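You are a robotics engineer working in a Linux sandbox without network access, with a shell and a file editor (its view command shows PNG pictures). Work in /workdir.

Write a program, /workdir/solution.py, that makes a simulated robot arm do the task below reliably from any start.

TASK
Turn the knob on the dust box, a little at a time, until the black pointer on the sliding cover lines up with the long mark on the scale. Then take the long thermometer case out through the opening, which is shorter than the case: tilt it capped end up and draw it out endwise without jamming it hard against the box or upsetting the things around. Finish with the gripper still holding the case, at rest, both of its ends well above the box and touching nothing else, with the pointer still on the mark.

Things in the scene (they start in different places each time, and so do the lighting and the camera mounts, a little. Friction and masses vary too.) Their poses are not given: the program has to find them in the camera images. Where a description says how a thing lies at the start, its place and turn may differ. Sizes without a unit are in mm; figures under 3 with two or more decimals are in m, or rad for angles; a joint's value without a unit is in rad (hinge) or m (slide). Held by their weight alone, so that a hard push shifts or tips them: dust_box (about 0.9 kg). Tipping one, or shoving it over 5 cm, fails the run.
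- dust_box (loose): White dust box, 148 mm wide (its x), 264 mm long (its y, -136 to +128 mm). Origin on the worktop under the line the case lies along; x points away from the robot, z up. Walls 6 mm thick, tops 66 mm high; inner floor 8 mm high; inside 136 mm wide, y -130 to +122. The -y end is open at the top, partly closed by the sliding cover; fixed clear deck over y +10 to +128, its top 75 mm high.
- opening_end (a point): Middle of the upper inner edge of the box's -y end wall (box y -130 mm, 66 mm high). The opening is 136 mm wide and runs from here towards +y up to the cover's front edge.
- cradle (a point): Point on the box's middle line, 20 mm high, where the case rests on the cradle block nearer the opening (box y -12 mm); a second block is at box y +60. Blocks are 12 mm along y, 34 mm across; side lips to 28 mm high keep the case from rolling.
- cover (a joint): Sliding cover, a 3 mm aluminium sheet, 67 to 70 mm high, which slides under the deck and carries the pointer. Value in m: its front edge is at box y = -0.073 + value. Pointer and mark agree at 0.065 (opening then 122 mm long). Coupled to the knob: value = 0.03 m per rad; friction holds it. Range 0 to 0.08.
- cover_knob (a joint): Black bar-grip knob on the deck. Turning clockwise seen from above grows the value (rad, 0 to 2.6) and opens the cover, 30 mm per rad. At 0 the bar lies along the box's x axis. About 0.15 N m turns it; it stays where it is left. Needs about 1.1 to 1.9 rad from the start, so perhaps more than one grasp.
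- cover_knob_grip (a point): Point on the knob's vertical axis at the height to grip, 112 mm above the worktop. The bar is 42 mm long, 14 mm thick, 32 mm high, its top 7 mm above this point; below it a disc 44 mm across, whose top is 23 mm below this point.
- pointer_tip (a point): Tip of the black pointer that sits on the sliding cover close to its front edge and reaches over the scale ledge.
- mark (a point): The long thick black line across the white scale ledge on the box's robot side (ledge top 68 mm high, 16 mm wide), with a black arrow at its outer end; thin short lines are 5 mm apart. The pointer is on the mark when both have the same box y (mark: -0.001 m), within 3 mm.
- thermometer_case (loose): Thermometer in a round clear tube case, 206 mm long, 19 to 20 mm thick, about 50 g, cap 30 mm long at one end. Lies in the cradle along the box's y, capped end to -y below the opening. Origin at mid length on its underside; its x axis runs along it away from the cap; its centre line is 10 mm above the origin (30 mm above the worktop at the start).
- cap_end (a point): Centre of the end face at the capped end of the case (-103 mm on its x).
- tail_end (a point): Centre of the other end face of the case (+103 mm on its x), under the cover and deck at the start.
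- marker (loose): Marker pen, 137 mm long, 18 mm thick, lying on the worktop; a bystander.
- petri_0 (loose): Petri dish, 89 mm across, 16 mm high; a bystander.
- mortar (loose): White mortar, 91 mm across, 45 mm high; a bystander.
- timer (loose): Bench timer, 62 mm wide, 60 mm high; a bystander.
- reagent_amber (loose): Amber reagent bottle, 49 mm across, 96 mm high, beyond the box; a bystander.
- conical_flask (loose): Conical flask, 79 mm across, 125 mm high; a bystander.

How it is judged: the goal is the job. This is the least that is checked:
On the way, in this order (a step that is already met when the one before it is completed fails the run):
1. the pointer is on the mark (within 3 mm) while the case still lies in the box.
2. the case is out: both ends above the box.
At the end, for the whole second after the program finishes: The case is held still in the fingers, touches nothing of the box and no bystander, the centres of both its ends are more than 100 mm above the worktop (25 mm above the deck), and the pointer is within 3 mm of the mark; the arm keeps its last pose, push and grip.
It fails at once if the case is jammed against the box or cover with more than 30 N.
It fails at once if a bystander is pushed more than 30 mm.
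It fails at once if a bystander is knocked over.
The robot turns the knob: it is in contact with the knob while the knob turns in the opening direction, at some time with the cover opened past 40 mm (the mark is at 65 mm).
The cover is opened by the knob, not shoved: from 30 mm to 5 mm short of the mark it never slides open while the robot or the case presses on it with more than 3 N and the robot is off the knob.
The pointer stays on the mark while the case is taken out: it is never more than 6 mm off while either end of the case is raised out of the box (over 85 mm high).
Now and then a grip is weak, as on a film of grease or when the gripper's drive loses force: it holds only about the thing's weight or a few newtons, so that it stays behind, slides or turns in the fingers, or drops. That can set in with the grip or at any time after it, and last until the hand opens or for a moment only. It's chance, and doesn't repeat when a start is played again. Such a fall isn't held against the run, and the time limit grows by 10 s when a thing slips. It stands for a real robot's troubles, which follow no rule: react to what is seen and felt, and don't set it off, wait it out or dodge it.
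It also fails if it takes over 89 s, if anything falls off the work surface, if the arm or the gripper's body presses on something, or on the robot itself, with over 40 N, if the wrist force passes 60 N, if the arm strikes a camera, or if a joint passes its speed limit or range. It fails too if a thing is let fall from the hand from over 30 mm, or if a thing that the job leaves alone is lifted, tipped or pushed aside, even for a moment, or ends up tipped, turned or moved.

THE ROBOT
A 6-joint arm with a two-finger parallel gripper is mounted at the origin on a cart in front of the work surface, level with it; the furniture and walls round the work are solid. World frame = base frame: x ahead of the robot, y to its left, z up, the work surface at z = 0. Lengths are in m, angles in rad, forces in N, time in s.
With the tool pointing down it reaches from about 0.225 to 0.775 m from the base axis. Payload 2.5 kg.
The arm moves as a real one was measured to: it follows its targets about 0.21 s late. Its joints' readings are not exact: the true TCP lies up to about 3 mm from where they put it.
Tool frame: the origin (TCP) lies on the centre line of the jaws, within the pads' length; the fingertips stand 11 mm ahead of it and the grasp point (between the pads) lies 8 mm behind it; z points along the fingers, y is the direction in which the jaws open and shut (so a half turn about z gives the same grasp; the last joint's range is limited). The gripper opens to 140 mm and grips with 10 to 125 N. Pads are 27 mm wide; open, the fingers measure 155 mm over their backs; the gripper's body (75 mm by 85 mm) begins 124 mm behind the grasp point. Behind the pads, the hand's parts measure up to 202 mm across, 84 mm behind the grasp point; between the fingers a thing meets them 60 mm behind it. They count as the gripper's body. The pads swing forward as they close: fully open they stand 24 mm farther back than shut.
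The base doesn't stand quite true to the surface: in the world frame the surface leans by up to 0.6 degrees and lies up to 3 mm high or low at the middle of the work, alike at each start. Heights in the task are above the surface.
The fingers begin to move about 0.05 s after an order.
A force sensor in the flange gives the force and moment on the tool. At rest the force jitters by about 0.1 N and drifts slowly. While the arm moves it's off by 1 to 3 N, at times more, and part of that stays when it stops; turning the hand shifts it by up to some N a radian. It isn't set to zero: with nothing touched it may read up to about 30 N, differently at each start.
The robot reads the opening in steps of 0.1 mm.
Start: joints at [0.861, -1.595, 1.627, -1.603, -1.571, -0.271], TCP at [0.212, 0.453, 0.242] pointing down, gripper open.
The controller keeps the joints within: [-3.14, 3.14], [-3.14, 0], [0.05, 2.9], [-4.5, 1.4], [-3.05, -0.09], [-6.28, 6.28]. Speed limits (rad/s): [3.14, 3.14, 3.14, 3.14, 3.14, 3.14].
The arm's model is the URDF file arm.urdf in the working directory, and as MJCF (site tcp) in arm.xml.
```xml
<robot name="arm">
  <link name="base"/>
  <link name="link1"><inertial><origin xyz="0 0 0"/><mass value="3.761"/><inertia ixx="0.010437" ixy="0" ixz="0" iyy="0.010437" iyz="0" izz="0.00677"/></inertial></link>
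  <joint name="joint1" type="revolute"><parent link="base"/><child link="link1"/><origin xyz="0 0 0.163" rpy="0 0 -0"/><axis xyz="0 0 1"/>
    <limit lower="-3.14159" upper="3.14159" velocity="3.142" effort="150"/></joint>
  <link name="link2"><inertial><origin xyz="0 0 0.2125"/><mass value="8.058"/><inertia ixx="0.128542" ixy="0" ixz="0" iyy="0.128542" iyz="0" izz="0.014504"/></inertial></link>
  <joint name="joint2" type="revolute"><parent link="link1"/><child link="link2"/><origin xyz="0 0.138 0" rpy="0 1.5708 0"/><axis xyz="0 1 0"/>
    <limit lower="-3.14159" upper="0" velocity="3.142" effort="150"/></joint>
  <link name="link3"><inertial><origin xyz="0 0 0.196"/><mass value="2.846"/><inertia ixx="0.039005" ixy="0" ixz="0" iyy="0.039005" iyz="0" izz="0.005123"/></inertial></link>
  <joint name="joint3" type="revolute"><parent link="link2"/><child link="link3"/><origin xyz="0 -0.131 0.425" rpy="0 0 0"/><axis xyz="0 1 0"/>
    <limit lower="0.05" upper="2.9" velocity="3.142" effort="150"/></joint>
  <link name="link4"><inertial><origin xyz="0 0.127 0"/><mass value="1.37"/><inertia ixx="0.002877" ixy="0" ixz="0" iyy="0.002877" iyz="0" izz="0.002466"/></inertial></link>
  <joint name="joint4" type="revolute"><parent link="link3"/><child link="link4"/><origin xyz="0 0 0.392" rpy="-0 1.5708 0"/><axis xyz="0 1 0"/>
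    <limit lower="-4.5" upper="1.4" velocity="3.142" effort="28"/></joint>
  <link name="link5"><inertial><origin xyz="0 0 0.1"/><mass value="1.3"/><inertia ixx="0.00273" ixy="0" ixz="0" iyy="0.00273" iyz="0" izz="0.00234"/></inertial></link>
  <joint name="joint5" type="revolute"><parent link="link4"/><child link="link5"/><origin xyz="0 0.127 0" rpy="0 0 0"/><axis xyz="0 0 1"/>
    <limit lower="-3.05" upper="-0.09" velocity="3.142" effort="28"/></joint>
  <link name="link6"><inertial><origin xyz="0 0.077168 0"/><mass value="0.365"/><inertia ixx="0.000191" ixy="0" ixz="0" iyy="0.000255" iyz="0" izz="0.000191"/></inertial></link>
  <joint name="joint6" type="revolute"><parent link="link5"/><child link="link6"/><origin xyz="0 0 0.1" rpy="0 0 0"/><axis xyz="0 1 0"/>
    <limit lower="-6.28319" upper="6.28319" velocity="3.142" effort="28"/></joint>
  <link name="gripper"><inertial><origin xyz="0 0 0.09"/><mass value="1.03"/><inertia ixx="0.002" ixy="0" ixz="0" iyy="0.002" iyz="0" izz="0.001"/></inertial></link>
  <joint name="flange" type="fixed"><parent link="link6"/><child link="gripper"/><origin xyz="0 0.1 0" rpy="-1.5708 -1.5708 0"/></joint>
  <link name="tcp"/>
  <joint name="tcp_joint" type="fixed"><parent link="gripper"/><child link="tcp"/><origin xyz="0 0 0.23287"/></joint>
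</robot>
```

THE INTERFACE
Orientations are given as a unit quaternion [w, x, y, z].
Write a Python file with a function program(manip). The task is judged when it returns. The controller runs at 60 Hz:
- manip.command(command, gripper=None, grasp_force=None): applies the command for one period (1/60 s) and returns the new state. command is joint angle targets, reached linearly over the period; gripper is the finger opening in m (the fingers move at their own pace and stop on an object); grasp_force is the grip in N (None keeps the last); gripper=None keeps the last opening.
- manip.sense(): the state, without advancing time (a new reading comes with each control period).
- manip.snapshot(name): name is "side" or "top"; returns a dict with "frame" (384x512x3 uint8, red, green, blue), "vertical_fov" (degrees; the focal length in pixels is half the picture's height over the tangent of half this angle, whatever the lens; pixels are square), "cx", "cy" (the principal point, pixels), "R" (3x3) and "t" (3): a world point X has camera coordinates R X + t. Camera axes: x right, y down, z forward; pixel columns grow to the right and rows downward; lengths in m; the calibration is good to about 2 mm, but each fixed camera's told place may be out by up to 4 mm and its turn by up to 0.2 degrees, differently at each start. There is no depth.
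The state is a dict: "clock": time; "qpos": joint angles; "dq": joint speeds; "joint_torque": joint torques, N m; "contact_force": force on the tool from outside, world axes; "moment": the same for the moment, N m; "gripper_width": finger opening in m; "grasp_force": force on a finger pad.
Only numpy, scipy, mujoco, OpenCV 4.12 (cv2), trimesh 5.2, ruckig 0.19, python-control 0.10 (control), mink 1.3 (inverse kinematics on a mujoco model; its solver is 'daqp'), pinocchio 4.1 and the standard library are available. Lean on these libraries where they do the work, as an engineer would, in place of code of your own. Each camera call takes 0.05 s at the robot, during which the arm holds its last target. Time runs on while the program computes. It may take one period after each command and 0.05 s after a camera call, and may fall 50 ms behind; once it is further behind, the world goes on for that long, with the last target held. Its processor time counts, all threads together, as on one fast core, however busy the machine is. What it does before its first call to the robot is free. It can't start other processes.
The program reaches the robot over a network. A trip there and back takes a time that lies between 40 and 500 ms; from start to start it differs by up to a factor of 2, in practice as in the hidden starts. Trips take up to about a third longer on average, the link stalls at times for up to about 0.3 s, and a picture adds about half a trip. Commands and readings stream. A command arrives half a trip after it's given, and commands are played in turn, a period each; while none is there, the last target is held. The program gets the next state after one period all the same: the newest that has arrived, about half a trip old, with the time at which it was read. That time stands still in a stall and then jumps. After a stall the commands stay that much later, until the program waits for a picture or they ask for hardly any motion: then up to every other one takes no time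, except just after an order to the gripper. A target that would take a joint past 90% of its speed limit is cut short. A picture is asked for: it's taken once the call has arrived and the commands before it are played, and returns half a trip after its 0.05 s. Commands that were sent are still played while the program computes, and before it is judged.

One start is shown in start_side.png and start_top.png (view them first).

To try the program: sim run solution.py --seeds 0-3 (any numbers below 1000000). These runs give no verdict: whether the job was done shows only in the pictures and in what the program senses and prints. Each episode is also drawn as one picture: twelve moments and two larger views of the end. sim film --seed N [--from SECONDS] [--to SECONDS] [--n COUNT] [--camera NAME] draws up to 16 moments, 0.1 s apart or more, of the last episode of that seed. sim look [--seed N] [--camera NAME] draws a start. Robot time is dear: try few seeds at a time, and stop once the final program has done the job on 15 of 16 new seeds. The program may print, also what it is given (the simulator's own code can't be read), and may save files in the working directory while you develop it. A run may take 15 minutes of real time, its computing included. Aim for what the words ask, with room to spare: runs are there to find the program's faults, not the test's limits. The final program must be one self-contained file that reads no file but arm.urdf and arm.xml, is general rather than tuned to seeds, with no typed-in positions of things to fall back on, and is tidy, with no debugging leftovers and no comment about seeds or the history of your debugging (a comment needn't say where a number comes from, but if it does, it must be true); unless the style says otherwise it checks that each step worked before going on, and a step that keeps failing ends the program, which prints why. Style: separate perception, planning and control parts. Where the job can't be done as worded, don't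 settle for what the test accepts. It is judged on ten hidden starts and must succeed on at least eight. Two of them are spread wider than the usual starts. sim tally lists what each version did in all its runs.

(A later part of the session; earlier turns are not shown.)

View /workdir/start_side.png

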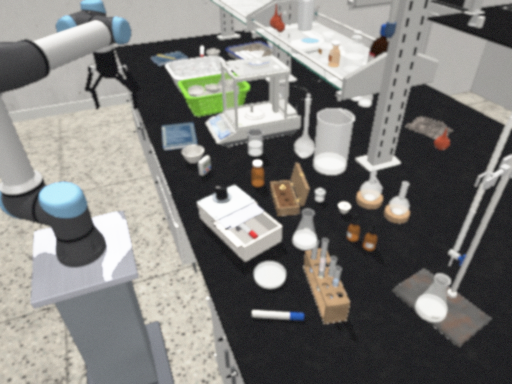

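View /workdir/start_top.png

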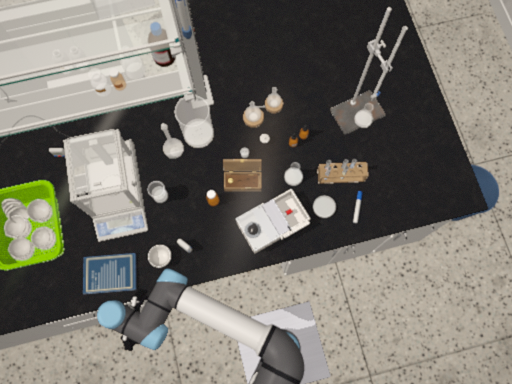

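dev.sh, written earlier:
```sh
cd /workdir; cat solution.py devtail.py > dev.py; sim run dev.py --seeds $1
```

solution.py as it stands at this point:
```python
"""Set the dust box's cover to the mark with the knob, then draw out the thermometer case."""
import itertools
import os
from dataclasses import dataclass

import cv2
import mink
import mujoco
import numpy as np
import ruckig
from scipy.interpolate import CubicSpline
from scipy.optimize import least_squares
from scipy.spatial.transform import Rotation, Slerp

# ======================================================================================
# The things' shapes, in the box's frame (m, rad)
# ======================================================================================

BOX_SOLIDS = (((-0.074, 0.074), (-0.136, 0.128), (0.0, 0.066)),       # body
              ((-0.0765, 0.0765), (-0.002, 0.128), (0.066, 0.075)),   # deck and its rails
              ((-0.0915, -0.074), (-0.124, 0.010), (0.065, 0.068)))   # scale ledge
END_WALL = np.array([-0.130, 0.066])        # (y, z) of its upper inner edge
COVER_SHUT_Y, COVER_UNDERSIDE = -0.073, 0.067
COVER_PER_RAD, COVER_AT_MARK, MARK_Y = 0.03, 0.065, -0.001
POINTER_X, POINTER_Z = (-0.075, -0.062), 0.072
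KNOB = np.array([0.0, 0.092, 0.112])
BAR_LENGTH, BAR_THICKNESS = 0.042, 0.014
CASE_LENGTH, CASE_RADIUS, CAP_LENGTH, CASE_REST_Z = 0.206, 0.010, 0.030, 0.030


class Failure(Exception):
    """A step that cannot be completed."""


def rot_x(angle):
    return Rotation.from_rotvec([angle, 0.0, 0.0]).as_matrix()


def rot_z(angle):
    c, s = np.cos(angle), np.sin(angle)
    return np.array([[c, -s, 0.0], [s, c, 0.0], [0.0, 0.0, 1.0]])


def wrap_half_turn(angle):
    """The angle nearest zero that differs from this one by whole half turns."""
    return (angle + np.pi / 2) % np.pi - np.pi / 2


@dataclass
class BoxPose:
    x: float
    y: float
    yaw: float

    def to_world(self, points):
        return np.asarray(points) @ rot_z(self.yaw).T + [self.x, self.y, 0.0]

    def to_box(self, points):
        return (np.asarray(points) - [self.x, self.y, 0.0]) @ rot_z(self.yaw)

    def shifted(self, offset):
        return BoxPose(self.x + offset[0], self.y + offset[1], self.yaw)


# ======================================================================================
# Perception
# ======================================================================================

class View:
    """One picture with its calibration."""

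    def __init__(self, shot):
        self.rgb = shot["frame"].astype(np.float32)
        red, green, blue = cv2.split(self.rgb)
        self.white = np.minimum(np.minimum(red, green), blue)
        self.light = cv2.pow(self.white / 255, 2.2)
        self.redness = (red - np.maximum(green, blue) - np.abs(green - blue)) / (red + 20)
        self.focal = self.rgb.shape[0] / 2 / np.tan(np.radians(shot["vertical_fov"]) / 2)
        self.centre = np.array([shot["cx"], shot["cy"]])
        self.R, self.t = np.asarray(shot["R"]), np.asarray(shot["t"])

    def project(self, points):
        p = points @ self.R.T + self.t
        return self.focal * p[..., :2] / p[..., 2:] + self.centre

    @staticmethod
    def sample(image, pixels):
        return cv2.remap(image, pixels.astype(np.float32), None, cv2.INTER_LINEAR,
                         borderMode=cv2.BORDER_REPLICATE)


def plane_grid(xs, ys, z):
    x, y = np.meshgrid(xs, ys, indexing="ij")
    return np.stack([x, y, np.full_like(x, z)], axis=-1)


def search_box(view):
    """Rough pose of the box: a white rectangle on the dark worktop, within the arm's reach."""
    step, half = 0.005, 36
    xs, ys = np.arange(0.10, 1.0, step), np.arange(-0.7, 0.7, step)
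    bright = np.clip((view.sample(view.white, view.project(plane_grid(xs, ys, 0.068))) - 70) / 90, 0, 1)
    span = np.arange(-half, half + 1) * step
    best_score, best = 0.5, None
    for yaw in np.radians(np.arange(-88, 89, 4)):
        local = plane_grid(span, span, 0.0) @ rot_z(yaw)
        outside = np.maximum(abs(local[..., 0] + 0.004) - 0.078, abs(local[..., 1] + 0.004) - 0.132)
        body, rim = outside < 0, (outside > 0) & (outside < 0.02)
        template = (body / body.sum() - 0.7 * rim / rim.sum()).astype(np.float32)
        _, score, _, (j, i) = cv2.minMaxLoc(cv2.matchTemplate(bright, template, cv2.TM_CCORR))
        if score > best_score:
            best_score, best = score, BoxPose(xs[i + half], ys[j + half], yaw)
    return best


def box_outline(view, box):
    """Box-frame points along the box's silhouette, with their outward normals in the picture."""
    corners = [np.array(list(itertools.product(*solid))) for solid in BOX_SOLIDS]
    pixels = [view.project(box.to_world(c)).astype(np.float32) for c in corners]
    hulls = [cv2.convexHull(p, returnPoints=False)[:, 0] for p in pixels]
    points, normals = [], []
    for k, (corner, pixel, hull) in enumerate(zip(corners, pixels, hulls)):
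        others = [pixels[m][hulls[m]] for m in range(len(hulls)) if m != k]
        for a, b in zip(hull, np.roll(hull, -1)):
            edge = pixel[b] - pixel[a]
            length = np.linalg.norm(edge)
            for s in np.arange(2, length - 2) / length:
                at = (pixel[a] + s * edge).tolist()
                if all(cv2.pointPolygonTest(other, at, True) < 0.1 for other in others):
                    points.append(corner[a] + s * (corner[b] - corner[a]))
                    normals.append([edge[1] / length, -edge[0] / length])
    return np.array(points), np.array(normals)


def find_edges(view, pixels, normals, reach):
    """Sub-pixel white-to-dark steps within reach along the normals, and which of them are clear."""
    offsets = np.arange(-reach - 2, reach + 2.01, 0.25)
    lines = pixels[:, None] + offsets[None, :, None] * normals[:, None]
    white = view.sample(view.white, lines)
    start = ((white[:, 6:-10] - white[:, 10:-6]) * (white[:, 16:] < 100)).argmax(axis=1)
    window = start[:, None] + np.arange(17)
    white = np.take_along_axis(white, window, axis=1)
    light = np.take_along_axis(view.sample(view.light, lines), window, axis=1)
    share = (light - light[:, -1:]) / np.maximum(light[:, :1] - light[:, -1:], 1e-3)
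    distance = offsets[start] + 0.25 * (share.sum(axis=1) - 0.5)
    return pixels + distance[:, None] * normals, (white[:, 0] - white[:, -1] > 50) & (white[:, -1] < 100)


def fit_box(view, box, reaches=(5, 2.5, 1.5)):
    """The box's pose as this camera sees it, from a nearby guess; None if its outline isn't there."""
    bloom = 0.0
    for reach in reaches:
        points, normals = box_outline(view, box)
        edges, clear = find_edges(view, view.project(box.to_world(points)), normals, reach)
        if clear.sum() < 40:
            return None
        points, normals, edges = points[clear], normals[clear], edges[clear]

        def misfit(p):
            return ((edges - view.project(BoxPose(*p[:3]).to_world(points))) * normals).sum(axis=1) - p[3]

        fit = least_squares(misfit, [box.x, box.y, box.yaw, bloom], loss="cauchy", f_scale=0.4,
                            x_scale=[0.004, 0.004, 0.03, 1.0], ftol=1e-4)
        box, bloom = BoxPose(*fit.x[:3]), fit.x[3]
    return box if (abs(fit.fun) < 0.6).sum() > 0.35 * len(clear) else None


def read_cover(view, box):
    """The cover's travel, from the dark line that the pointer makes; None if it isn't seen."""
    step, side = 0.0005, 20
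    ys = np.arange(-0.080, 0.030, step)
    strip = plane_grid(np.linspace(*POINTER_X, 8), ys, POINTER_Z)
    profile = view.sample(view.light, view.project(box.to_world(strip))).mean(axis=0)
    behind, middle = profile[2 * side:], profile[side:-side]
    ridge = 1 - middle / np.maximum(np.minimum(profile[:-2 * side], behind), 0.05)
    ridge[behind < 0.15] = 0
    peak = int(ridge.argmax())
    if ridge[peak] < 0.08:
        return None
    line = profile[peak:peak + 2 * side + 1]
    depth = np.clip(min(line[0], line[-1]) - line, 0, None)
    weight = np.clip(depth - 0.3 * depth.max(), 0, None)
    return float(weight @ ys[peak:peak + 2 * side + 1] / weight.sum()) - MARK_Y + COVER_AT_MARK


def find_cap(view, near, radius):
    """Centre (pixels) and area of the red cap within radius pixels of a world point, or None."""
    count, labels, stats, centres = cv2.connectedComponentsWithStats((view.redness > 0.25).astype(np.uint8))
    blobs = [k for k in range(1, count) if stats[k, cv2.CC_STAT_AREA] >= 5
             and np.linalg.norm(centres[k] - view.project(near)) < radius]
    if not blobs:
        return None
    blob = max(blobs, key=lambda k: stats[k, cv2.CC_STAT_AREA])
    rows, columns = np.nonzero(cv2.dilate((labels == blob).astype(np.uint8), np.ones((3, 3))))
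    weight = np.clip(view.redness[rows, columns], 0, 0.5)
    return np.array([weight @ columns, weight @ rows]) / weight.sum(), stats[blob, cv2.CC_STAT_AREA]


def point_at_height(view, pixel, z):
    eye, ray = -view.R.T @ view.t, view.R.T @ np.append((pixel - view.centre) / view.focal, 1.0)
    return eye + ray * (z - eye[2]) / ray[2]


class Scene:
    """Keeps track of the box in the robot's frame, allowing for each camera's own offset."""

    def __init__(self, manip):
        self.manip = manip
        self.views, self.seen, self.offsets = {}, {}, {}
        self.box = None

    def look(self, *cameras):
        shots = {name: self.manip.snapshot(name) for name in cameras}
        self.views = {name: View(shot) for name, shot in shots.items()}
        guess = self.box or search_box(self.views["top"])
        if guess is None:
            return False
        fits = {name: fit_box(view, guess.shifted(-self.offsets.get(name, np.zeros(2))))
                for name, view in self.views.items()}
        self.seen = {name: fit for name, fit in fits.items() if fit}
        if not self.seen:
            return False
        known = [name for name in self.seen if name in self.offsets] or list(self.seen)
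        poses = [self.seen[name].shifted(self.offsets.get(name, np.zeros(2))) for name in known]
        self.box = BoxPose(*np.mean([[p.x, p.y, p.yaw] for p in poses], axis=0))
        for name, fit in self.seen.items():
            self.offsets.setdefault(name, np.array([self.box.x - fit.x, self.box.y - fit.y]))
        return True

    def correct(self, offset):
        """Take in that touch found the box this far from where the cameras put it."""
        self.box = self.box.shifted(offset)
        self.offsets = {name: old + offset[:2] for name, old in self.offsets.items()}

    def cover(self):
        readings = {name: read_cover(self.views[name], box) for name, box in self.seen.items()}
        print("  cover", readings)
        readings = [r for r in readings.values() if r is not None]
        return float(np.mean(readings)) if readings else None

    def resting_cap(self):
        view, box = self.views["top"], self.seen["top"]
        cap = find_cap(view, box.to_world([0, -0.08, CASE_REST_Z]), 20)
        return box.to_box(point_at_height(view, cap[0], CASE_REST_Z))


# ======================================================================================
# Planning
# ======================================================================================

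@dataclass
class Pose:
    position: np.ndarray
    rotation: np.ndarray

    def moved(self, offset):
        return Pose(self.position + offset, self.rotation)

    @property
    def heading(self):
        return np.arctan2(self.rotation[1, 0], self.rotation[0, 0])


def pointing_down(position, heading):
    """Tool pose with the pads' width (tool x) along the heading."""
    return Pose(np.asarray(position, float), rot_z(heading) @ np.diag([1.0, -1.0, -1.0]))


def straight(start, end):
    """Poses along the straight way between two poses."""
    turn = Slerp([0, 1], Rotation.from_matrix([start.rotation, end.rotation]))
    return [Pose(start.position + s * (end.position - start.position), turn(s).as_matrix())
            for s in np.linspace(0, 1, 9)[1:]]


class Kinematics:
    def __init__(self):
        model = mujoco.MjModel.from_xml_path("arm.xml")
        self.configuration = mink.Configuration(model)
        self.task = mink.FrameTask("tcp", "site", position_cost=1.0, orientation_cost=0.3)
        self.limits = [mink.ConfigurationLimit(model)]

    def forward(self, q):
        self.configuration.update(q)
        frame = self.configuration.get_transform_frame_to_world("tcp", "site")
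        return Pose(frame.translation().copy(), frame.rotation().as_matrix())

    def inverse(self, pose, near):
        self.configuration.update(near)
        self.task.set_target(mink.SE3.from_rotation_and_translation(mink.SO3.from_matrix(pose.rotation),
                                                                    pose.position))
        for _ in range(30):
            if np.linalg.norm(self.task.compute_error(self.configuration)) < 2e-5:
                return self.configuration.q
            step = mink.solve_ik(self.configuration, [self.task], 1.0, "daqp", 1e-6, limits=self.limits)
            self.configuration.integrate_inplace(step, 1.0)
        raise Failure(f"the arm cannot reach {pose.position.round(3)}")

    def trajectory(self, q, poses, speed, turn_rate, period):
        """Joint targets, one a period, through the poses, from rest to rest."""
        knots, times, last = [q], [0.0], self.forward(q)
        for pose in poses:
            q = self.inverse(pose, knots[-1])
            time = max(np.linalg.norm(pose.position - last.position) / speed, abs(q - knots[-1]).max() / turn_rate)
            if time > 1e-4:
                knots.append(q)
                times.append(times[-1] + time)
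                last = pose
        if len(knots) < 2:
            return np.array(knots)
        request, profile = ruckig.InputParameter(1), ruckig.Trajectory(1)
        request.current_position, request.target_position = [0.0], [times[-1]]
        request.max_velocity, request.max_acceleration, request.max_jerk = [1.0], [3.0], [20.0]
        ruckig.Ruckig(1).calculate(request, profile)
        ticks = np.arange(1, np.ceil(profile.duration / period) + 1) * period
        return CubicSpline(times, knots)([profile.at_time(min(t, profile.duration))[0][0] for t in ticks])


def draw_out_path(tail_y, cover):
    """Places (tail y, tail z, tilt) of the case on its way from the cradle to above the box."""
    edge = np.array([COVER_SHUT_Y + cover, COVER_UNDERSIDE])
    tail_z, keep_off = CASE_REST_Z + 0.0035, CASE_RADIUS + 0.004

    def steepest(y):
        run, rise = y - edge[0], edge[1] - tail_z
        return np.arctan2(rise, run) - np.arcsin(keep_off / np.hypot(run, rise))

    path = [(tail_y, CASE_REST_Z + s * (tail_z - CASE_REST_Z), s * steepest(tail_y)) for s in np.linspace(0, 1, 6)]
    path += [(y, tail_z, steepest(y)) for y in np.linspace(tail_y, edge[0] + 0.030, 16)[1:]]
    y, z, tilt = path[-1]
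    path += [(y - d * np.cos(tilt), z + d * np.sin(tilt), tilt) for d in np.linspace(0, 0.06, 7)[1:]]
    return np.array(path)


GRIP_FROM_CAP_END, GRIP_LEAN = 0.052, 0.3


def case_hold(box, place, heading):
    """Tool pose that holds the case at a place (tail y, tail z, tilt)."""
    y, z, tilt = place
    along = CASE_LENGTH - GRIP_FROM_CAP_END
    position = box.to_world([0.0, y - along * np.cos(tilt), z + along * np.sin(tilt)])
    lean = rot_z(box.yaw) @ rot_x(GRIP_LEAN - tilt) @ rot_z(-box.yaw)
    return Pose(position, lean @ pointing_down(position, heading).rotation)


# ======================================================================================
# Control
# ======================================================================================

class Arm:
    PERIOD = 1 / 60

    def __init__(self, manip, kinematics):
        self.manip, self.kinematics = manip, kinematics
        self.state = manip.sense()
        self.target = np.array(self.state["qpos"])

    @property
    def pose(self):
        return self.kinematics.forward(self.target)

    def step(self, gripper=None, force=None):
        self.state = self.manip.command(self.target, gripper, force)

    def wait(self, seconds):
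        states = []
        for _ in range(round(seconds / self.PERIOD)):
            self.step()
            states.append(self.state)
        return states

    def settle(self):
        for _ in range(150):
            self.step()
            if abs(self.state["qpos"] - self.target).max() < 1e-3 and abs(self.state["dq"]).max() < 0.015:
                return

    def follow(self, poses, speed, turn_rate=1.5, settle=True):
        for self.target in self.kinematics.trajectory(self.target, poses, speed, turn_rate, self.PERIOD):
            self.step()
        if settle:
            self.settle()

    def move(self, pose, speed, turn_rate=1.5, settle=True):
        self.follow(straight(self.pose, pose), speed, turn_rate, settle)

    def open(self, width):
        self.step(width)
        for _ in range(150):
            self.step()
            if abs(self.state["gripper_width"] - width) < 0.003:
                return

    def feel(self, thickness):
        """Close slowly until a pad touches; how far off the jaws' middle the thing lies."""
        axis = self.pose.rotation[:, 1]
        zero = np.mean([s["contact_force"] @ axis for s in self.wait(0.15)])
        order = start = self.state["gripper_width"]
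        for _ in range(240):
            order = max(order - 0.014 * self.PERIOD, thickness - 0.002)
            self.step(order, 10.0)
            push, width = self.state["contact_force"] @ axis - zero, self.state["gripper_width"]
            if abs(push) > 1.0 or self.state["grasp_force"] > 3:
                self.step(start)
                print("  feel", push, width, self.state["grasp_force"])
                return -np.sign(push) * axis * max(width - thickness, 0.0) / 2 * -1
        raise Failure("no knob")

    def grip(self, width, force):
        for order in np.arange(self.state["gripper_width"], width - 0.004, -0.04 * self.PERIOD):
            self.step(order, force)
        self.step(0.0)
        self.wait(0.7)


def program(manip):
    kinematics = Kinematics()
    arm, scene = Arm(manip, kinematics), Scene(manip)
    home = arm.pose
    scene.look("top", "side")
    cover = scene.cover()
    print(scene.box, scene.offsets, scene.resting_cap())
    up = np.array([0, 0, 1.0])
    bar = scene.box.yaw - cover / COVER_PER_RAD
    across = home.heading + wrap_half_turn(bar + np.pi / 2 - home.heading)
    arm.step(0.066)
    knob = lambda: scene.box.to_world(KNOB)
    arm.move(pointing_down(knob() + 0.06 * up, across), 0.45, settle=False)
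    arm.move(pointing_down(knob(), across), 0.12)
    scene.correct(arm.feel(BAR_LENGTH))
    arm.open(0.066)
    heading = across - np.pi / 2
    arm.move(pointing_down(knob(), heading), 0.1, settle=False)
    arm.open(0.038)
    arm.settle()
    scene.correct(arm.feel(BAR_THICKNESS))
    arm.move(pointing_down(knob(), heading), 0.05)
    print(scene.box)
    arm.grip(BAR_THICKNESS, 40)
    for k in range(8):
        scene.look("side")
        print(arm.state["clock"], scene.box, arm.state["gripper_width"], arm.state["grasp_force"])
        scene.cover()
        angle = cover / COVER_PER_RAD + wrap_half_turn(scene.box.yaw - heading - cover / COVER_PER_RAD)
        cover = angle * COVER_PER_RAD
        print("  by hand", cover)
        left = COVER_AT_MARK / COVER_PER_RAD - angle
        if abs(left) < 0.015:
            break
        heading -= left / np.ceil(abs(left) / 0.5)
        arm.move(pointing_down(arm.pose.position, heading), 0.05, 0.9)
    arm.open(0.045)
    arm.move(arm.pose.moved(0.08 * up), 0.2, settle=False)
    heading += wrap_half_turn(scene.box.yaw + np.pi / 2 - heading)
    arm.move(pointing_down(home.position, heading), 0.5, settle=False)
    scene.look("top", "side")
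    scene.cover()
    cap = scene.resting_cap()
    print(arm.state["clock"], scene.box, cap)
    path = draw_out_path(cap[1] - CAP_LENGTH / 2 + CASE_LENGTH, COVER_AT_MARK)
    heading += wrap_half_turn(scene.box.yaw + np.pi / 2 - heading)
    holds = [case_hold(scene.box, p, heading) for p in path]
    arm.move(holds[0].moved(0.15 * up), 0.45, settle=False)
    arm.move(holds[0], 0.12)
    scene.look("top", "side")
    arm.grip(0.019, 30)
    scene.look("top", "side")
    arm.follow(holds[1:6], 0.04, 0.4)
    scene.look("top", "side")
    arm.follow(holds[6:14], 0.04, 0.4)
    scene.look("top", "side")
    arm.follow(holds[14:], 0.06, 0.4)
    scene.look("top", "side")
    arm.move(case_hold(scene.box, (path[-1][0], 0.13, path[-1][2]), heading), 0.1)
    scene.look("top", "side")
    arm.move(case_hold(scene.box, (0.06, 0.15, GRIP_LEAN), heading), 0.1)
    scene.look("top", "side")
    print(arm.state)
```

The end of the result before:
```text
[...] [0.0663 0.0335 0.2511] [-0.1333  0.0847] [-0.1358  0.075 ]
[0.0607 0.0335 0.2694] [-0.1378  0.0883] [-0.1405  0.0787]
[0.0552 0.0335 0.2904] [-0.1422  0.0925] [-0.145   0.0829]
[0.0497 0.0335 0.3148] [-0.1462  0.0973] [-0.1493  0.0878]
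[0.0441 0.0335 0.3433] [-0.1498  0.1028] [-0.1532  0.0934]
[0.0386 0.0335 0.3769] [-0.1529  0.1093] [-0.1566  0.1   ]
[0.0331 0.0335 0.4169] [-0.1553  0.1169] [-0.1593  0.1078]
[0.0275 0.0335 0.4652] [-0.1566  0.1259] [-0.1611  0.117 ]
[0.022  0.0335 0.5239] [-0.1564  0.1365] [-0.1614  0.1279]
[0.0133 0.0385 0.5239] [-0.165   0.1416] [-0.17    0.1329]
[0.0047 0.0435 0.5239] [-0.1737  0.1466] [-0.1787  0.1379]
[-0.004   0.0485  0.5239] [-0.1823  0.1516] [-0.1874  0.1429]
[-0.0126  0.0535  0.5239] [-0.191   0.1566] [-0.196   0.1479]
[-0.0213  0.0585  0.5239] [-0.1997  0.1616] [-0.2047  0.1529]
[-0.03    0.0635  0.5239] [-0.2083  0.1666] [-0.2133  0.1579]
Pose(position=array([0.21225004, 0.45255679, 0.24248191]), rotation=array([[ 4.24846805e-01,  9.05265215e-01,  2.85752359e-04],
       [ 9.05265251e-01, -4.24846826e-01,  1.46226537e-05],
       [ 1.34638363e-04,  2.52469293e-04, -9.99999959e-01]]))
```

```bash
cd /workdir; sed -i 's/(-0.075, -0.062), 0.072/(-0.075, -0.062), 0.069/' solution.py; time sh dev.sh 0; ls pics
```

```text
seed 0: ran (45.16 s, 0.09 s of it while the program computed)
  peaks (forces smoothed over 0.04 s; joint_speed as a share of its limit): {'wrist_N': 4.84, 'joint_speed': 0.47}
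  printed:
      cover {'top': 0.020375391004187185, 'side': 0.01958620944897193}
    BoxPose(x=np.float64(0.5241109799740951), y=np.float64(-0.05132358621251932), yaw=np.float64(-0.2948089391822346)) {'top': array([-0.00240894,  0.00058102]), 'side': array([ 0.00240894, -0.00058102])} [-0.00191533 -0.08213412  0.03      ]
      feel -1.387076860188174 0.04914 1.0823186114430428
      feel 1.1015430721296715 0.016605 0.8585970662534237
    BoxPose(x=np.float64(0.5209983372453821), y=np.float64(-0.04914348036949633), yaw=np.float64(-0.2948089391822346))
    11.9833 BoxPose(x=np.float64(0.5219084720908771), y=np.float64(-0.05036878043156997), yaw=np.float64(-0.30343892509988735)) 0.01188 40.04329025745392
      cover {'side': 0.021712447396154973}
      by hand 0.01972190064904997
    13.8167 BoxPose(x=np.float64(0.5217765594887078), y=np.float64(-0.050177888854024244), yaw=np.float64(-0.30409805564114745)) 0.01188 39.900843501091
      cover {'side': 0.03266286083082516}
      by hand 0.03102165157054968
    15.675 BoxPose(x=np.float64(0.5212643535304962), y=np.float64(-0.05040799238390152), yaw=np.float64(-0.30303054692241965)) 0.01188 39.86533999443054
      cover {'side': 0.043935383540272634}
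      by hand 0.04237979297526162
    17.575 BoxPose(x=np.float64(0.5212735494968345), y=np.float64(-0.050681238162488144), yaw=np.float64(-0.3051074103154699)) 0.01188 39.85040903091431
      cover {'side': 0.055285594149566776}
      by hand 0.0536275905858393
    19.4917 BoxPose(x=np.float64(0.5207092377812969), y=np.float64(-0.05049795167497219), yaw=np.float64(-0.3034458834076015)) 0.01188 39.850852489471436
      cover {'side': 0.06557444383443198}
      by hand 0.06504984580723606
      cover {'top': 0.06469553661230576, 'side': 0.06267863390869877}
    22.6667 BoxPose(x=np.float64(0.5204124922852925), y=np.float64(-0.0500754047476441), yaw=np.float64(-0.297128010704203)) [-0.0023248  -0.08216007  0.03      ]
    {'clock': 43.0833, 'qpos': array([-0.527208, -1.5543  ,  1.706844, -1.723464, -1.571736,  1.340736]), 'dq': array([ 0.00163046, -0.00072963,  0.00088774,  0.00206836,  0.00609591,
            0.0009142 ]), 'joint_torque': array([-2.20104553e-01, -2.44860461e+01, -2.37947581e+01, -2.72180711e+00,
           -6.18429477e-03,  7.00496406e-03]), 'contact_force': array([  1.86212756, -11.26139082, -14.4679334 ]), 'moment': array([-0.31153002,  0.04412194, -0.08236855]), 'grasp_force': 29.252725839614868, 'gripper_width': 0.01701}
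    log 99f51f
seed 0 drawn, picture: /workdir/pics/film_11_0.png
1 run
film_11_0.png
look_1.png
look_10.png
look_11.png
look_12.png
look_13.png
look_14.png
look_15.png
look_16.png
look_17.png
look_2.png
look_3.png
look_4.png
look_5.png
look_6.png
look_7.png
look_8.png
look_9.png

real	2m12.699s
user	0m0.069s
sys	0m0.037s
```

View /workdir/pics/film_11_0.png

```bash
cd /workdir; cat > show.py <<'E'
import pickle,sys,numpy as np,cv2,solution as S
st,sh=pickle.load(open(f'data/r_{sys.argv[1]}.pkl','rb'))
v=S.View(sh[0][1]);b=S.search_box(v)
a=int(sys.argv[2]);e=int(sys.argv[3]) if len(sys.argv)>3 else None
ims=[]
for n,s,state in sh[a:e]:
    u,w=S.View(s).project(b.to_world([0,-.03,.09])).astype(int)
    im=cv2.resize(s['frame'][w-50:w+50,u-50:u+50,::-1],None,fx=4.5,fy=4.5,interpolation=cv2.INTER_CUBIC)
    cv2.putText(im,f"{state['clock']:.1f}",(5,20),0,.7,(0,255,255),2);ims.append(im)
while len(ims)%4: ims.append(ims[0]*0)
cv2.imwrite('z.png',cv2.vconcat([cv2.hconcat(ims[i:i+4]) for i in range(0,len(ims),4)]))
E
cat > plot.py <<'E'
import pickle,sys,numpy as np,cv2,solution as S
st,sh=pickle.load(open(f'data/r_{sys.argv[1]}.pkl','rb'))
k=S.Kinematics();t=np.array([s['clock'] for _,_,s in st])
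t0,t1=(float(sys.argv[2]),float(sys.argv[3])) if len(sys.argv)>2 else (0,t[-1])
m=(t>=t0)&(t<=t1);st=[x for x,o in zip(st,m) if o];t=t[m]
P=[k.forward(s['qpos']) for _,_,s in st]
F=np.array([s['contact_force'] for _,_,s in st]);M=np.array([s['moment'] for _,_,s in st])
ch={'pos':np.array([p.position for p in P])*1000,'F':F-F[0],'M':M-M[0],'Mtool':np.array([p.rotation.T@x for p,x in zip(P,M)]),'width':np.array([[s['gripper_width']*1000] for _,_,s in st]),'gf':np.array([[s['grasp_force']] for _,_,s in st])}
ch['Mtool']-=ch['Mtool'][0];ch['pos']-=ch['pos'][0]
out=[]
for n,y in ch.items():
    im=np.full((230,1600,3),255,np.uint8);lo,hi=y.min(),y.max()+1e-9
    for x in np.arange(np.ceil(t0),t1): 
        X=int((x-t0)/(t1-t0)*1600);cv2.line(im,(X,0),(X,230),(225,)*3);cv2.putText(im,str(int(x)),(X,226),0,.35,(0,0,0))
    for j in range(y.shape[1]): cv2.polylines(im,[np.c_[(t-t0)/(t1-t0)*1600,215-(y[:,j]-lo)/(hi-lo)*205].astype(np.int32)],False,[(0,0,255),(0,160,0),(255,0,0)][j])
    cv2.putText(im,f'{n} {lo:.3f}..{hi:.3f}',(5,15),0,.55,(0,0,0));out.append(im)
cv2.imwrite('p.png',cv2.vconcat(out))
E
python show.py 99f51f 5; python plot.py 99f51f 26 43
```

View /workdir/z.png

View /workdir/p.png

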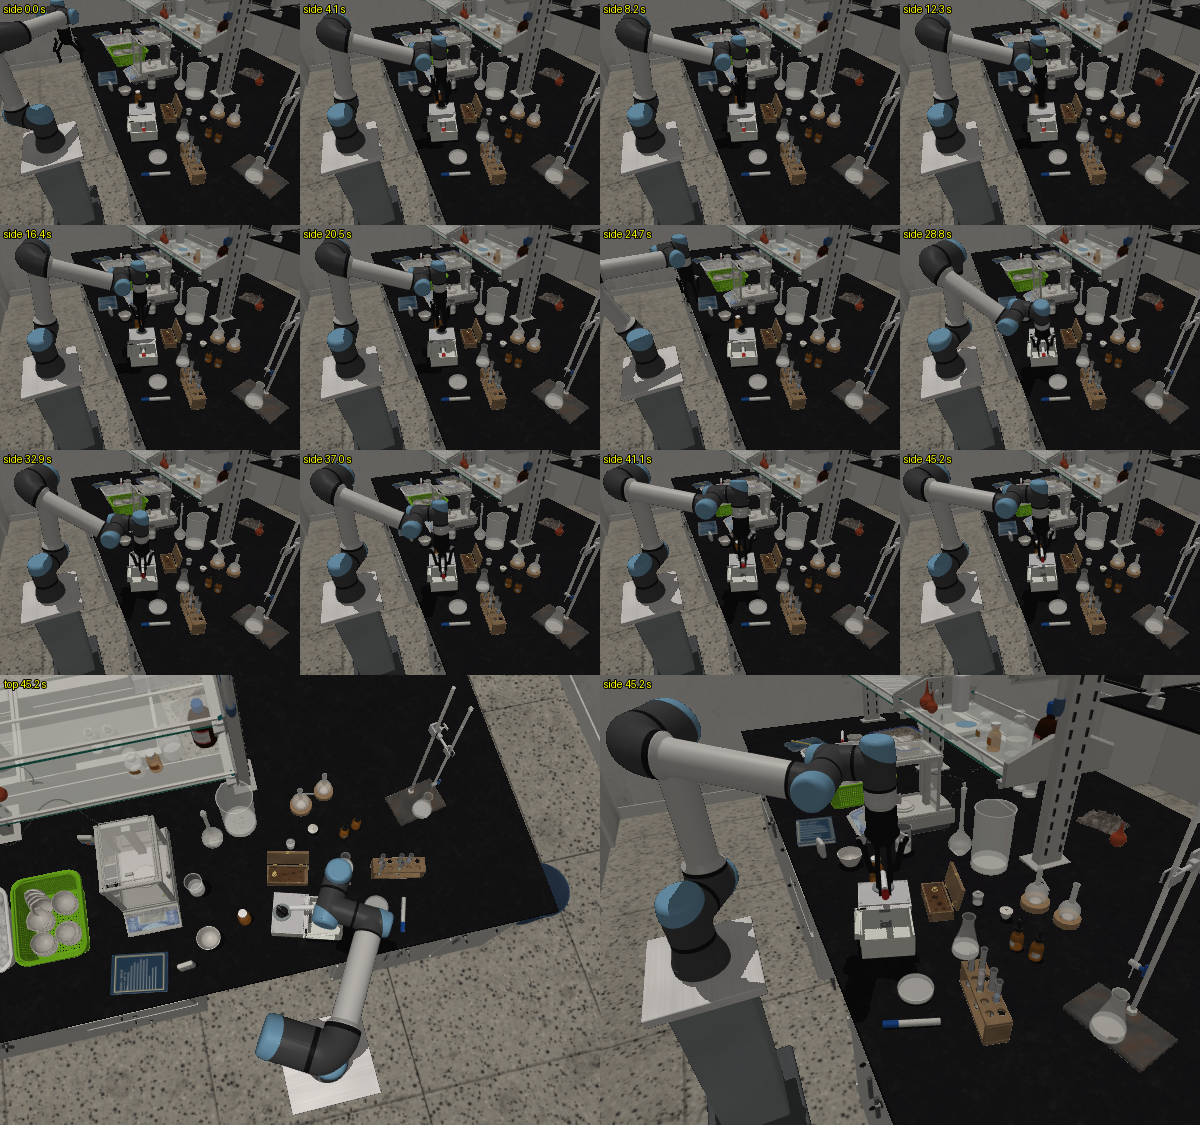

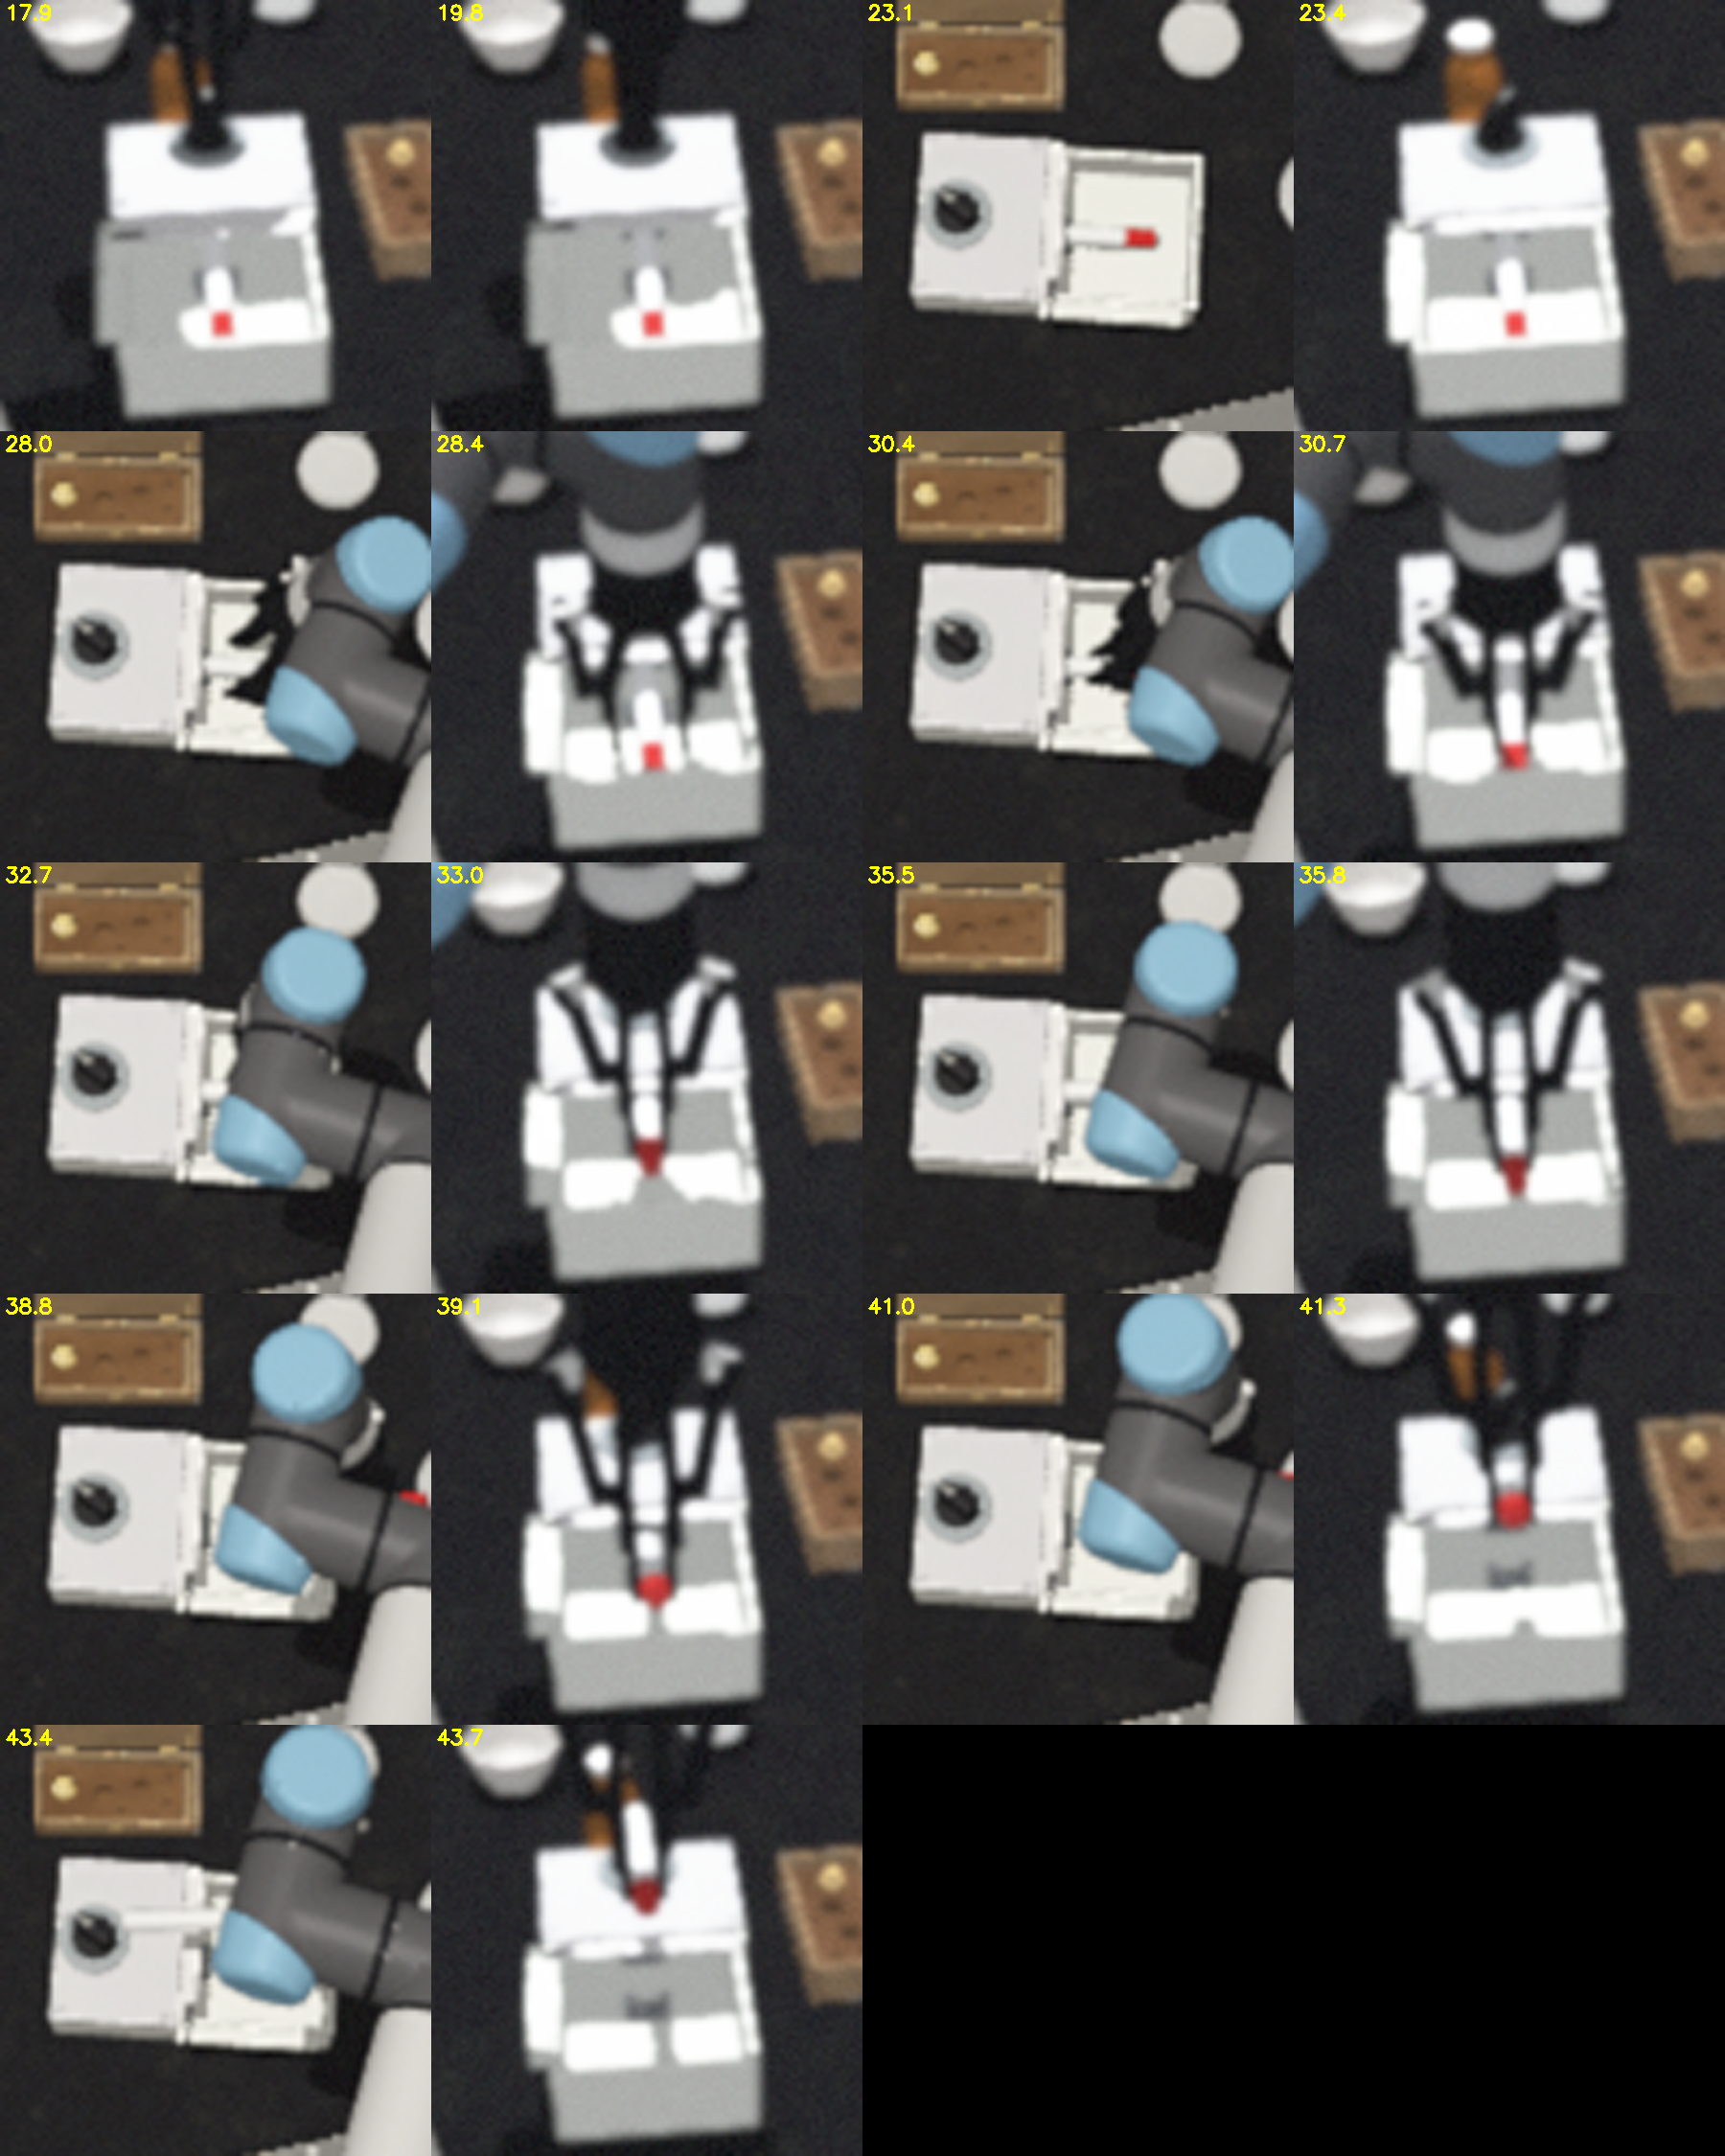

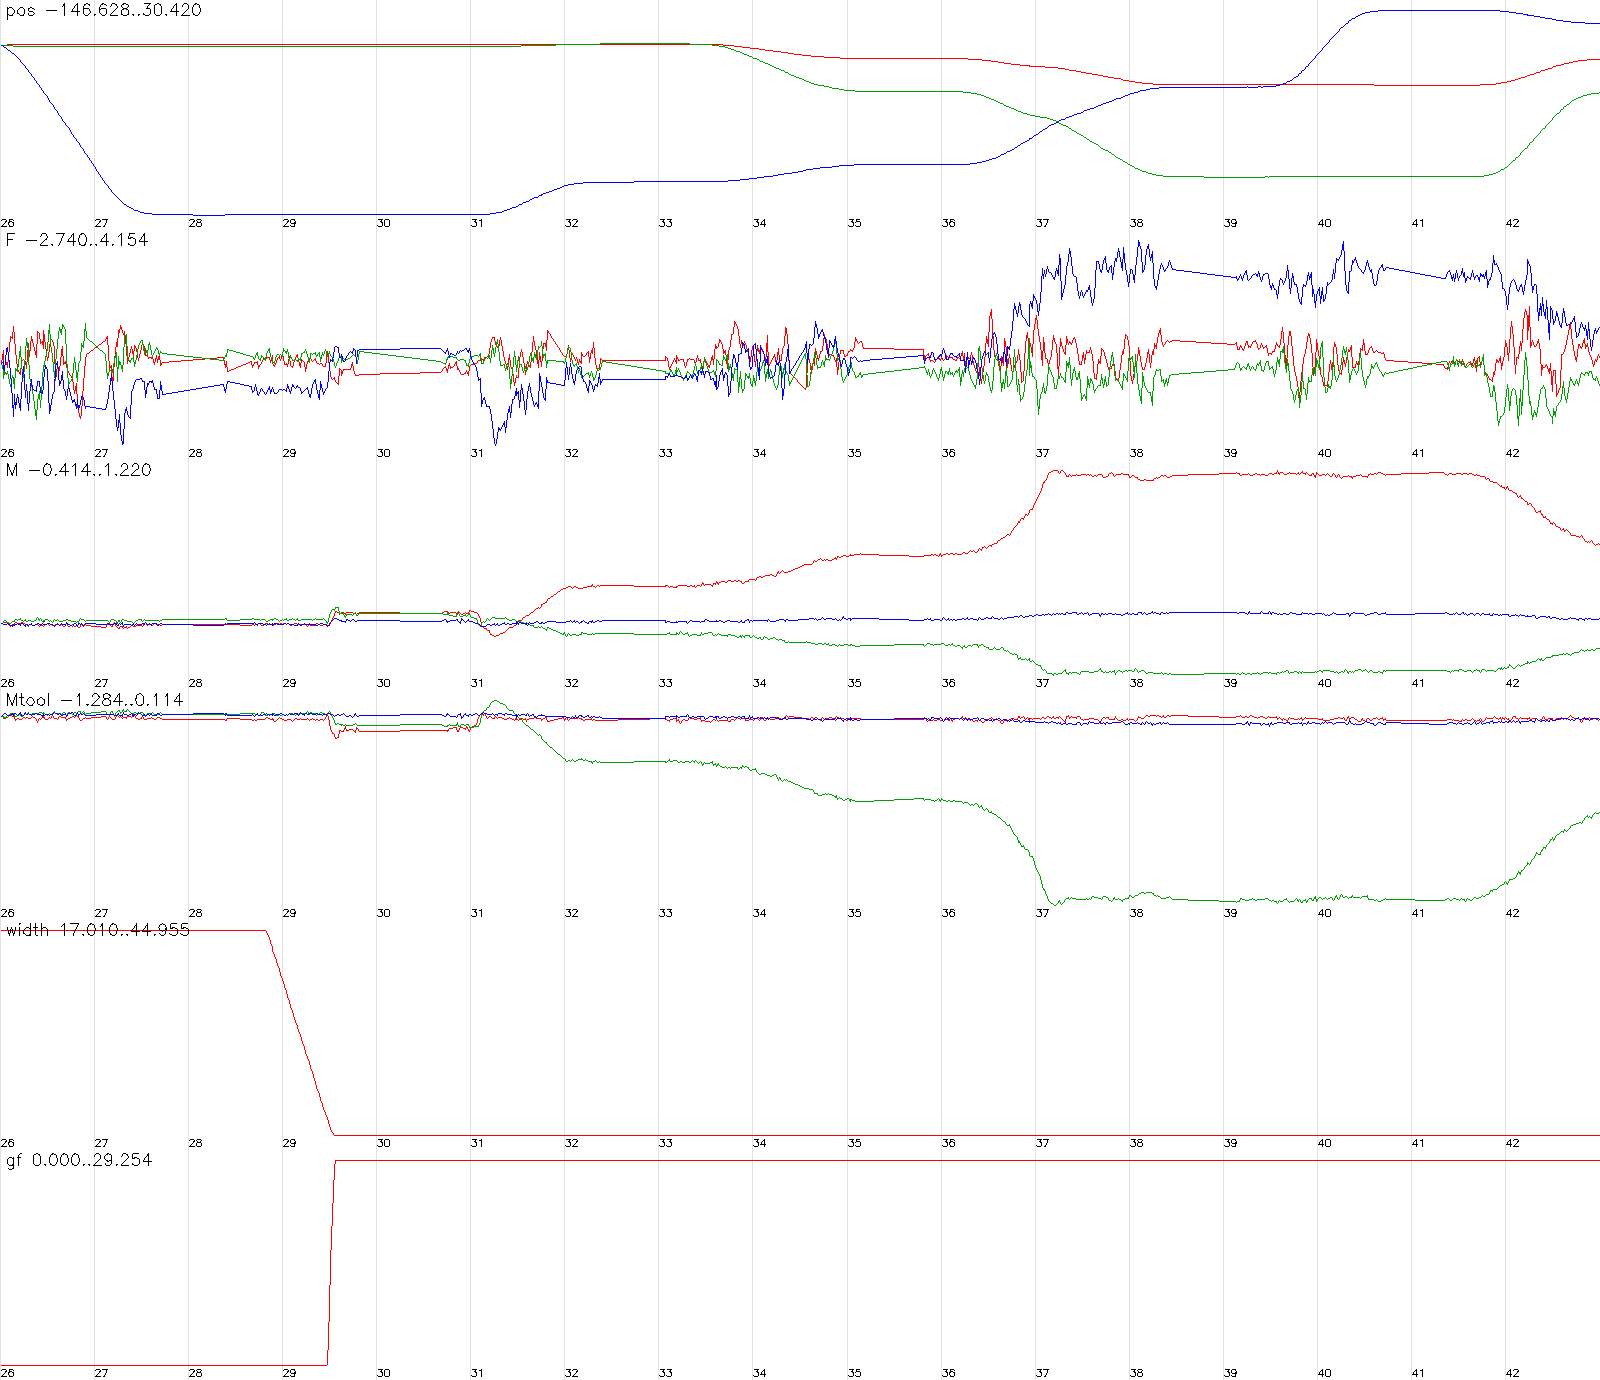

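```bash
cd /workdir; python - <<'E'
import pickle,numpy as np,solution as S
st,sh=pickle.load(open('data/r_99f51f.pkl','rb'))
k=S.Kinematics()
last=None
for i,(q,g,s) in enumerate(st):
    t=s['clock']
    if (s['grasp_force']>0 and t<11.6 or 29.4<t<29.65) and i%2==0: print(t,round(g*1000,1),round(s['gripper_width']*1000,1),round(s['grasp_force'],1),s['contact_force'].round(1))
print([ (round(s['clock'],1),round(np.abs(q-s['qpos']).max(),5)) for q,g,s in st[::150]])
m=type('M',(),{})();it=iter(sh);m.snapshot=lambda n:next(it)[1]
sc=S.Scene(m);sc.look('top','side')
ref=None
box=S.fit_box(S.View(sh[8][1]),sc.box);boxt=S.fit_box(S.View(sh[7][1]),sc.box)
cap=box.to_world([0,-.08216,.03])
for n,s,state in sh[11:]:
    if n!='side':continue
    P=k.forward(state['qpos']);v=S.View(s)
    if ref is None: off=np.array([.5204,-.0501,0])-[box.x,box.y,0];ref=P.rotation.T@(cap+off-P.position);print(ref,off)
    X=P.position+P.rotation@ref-off;c=S.find_cap(v,X,15);print(state['clock'],c[0]-v.project(X),c[1])
E
```

```text
5.3917 45.5 49.1 0.6 [  7.8   7.3 -13.2]
5.4333 66.0 48.7 1.4 [  6.5   8.2 -11.3]
5.4667 66.0 48.2 1.4 [  6.9   8.4 -11.3]
5.5083 66.0 47.7 1.6 [  7.    8.8 -10.7]
5.5417 66.0 47.1 1.7 [  7.2   9.  -10.7]
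5.575 66.0 46.7 1.8 [  7.3   9.4 -10.5]
5.6083 66.0 46.2 1.7 [  7.6   9.5 -10.6]
5.6417 66.0 45.8 1.7 [  7.5   9.5 -10.8]
9.8833 12.7 16.9 0.0 [ 10.6  -7.6 -14.3]
9.925 37.9 16.3 0.9 [  9.2  -8.2 -13.3]
9.9667 37.9 15.8 1.7 [  6.8  -9.2 -12.2]
10.0083 37.9 15.3 1.4 [  8.   -9.3 -12.5]
10.0417 37.9 14.7 1.4 [  7.9  -9.4 -12.5]
10.075 37.9 14.3 2.0 [  8.1  -9.3 -12.4]
10.1083 37.9 14.0 6.3 [  7.7  -9.2 -11.7]
10.1333 37.9 13.6 9.2 [  7.9  -9.4 -11.5]
10.1583 37.9 13.6 9.7 [  7.9  -9.1 -11.7]
10.1833 37.9 13.6 9.7 [  8.   -9.3 -12. ]
11.4 0.0 15.8 0.4 [ 10.2  -7.7 -13.8]
11.425 0.0 15.0 1.1 [ 12.5  -6.  -14.8]
11.4583 0.0 13.8 7.2 [ 10.9  -6.5 -12.1]
11.4917 0.0 12.8 21.2 [  9.7  -6.1 -11.5]
11.525 0.0 12.1 36.0 [  9.4  -6.2 -10.6]
11.5667 0.0 11.9 40.0 [  9.7  -6.  -11.1]
29.4083 0.0 21.9 0.0 [  2.  -10.3 -16.2]
29.425 0.0 21.2 0.0 [  1.9 -10.  -16.5]
29.4583 0.0 20.0 0.0 [  1.9  -9.9 -16.5]
29.5 0.0 18.4 8.1 [  1.9  -9.9 -15.7]
29.5333 0.0 17.4 21.4 [  1.4 -10.2 -15.6]
29.5667 0.0 17.0 29.1 [  1.4 -10.5 -15. ]
29.6083 0.0 17.0 29.2 [  1.8 -10.1 -15.4]
29.6333 0.0 17.0 29.2 [  1.6 -10.3 -15.3]
[(0.6, np.float64(4e-05)), (3.1, np.float64(0.09373)), (5.6, np.float64(0.00079)), (8.1, np.float64(0.00031)), (10.6, np.float64(0.00098)), (13.3, np.float64(0.05106)), (16.5, np.float64(0.21235)), (19.3, np.float64(0.00531)), (22.1, np.float64(0.39671)), (25.4, np.float64(0.20588)), (28.4, np.float64(3e-05)), (31.8, np.float64(0.04701)), (35.0, np.float64(0.0052)), (38.1, np.float64(0.01506)), (41.8, np.float64(0.07197))]
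[ 0.0353761  0.0003253 -0.0108778] [-0.00061327  0.00133724  0.        ]
30.6667 [-0.36221777 -1.02178542] 33
33.05 [-0.46370586  0.10363209] 42
35.7917 [-0.45385787  0.18858459] 40
39.1083 [-0.50010412  0.10970273] 55
41.325 [-0.43898403  0.653828  ] 61
43.6833 [-0.39590602  0.06231525] 44
```

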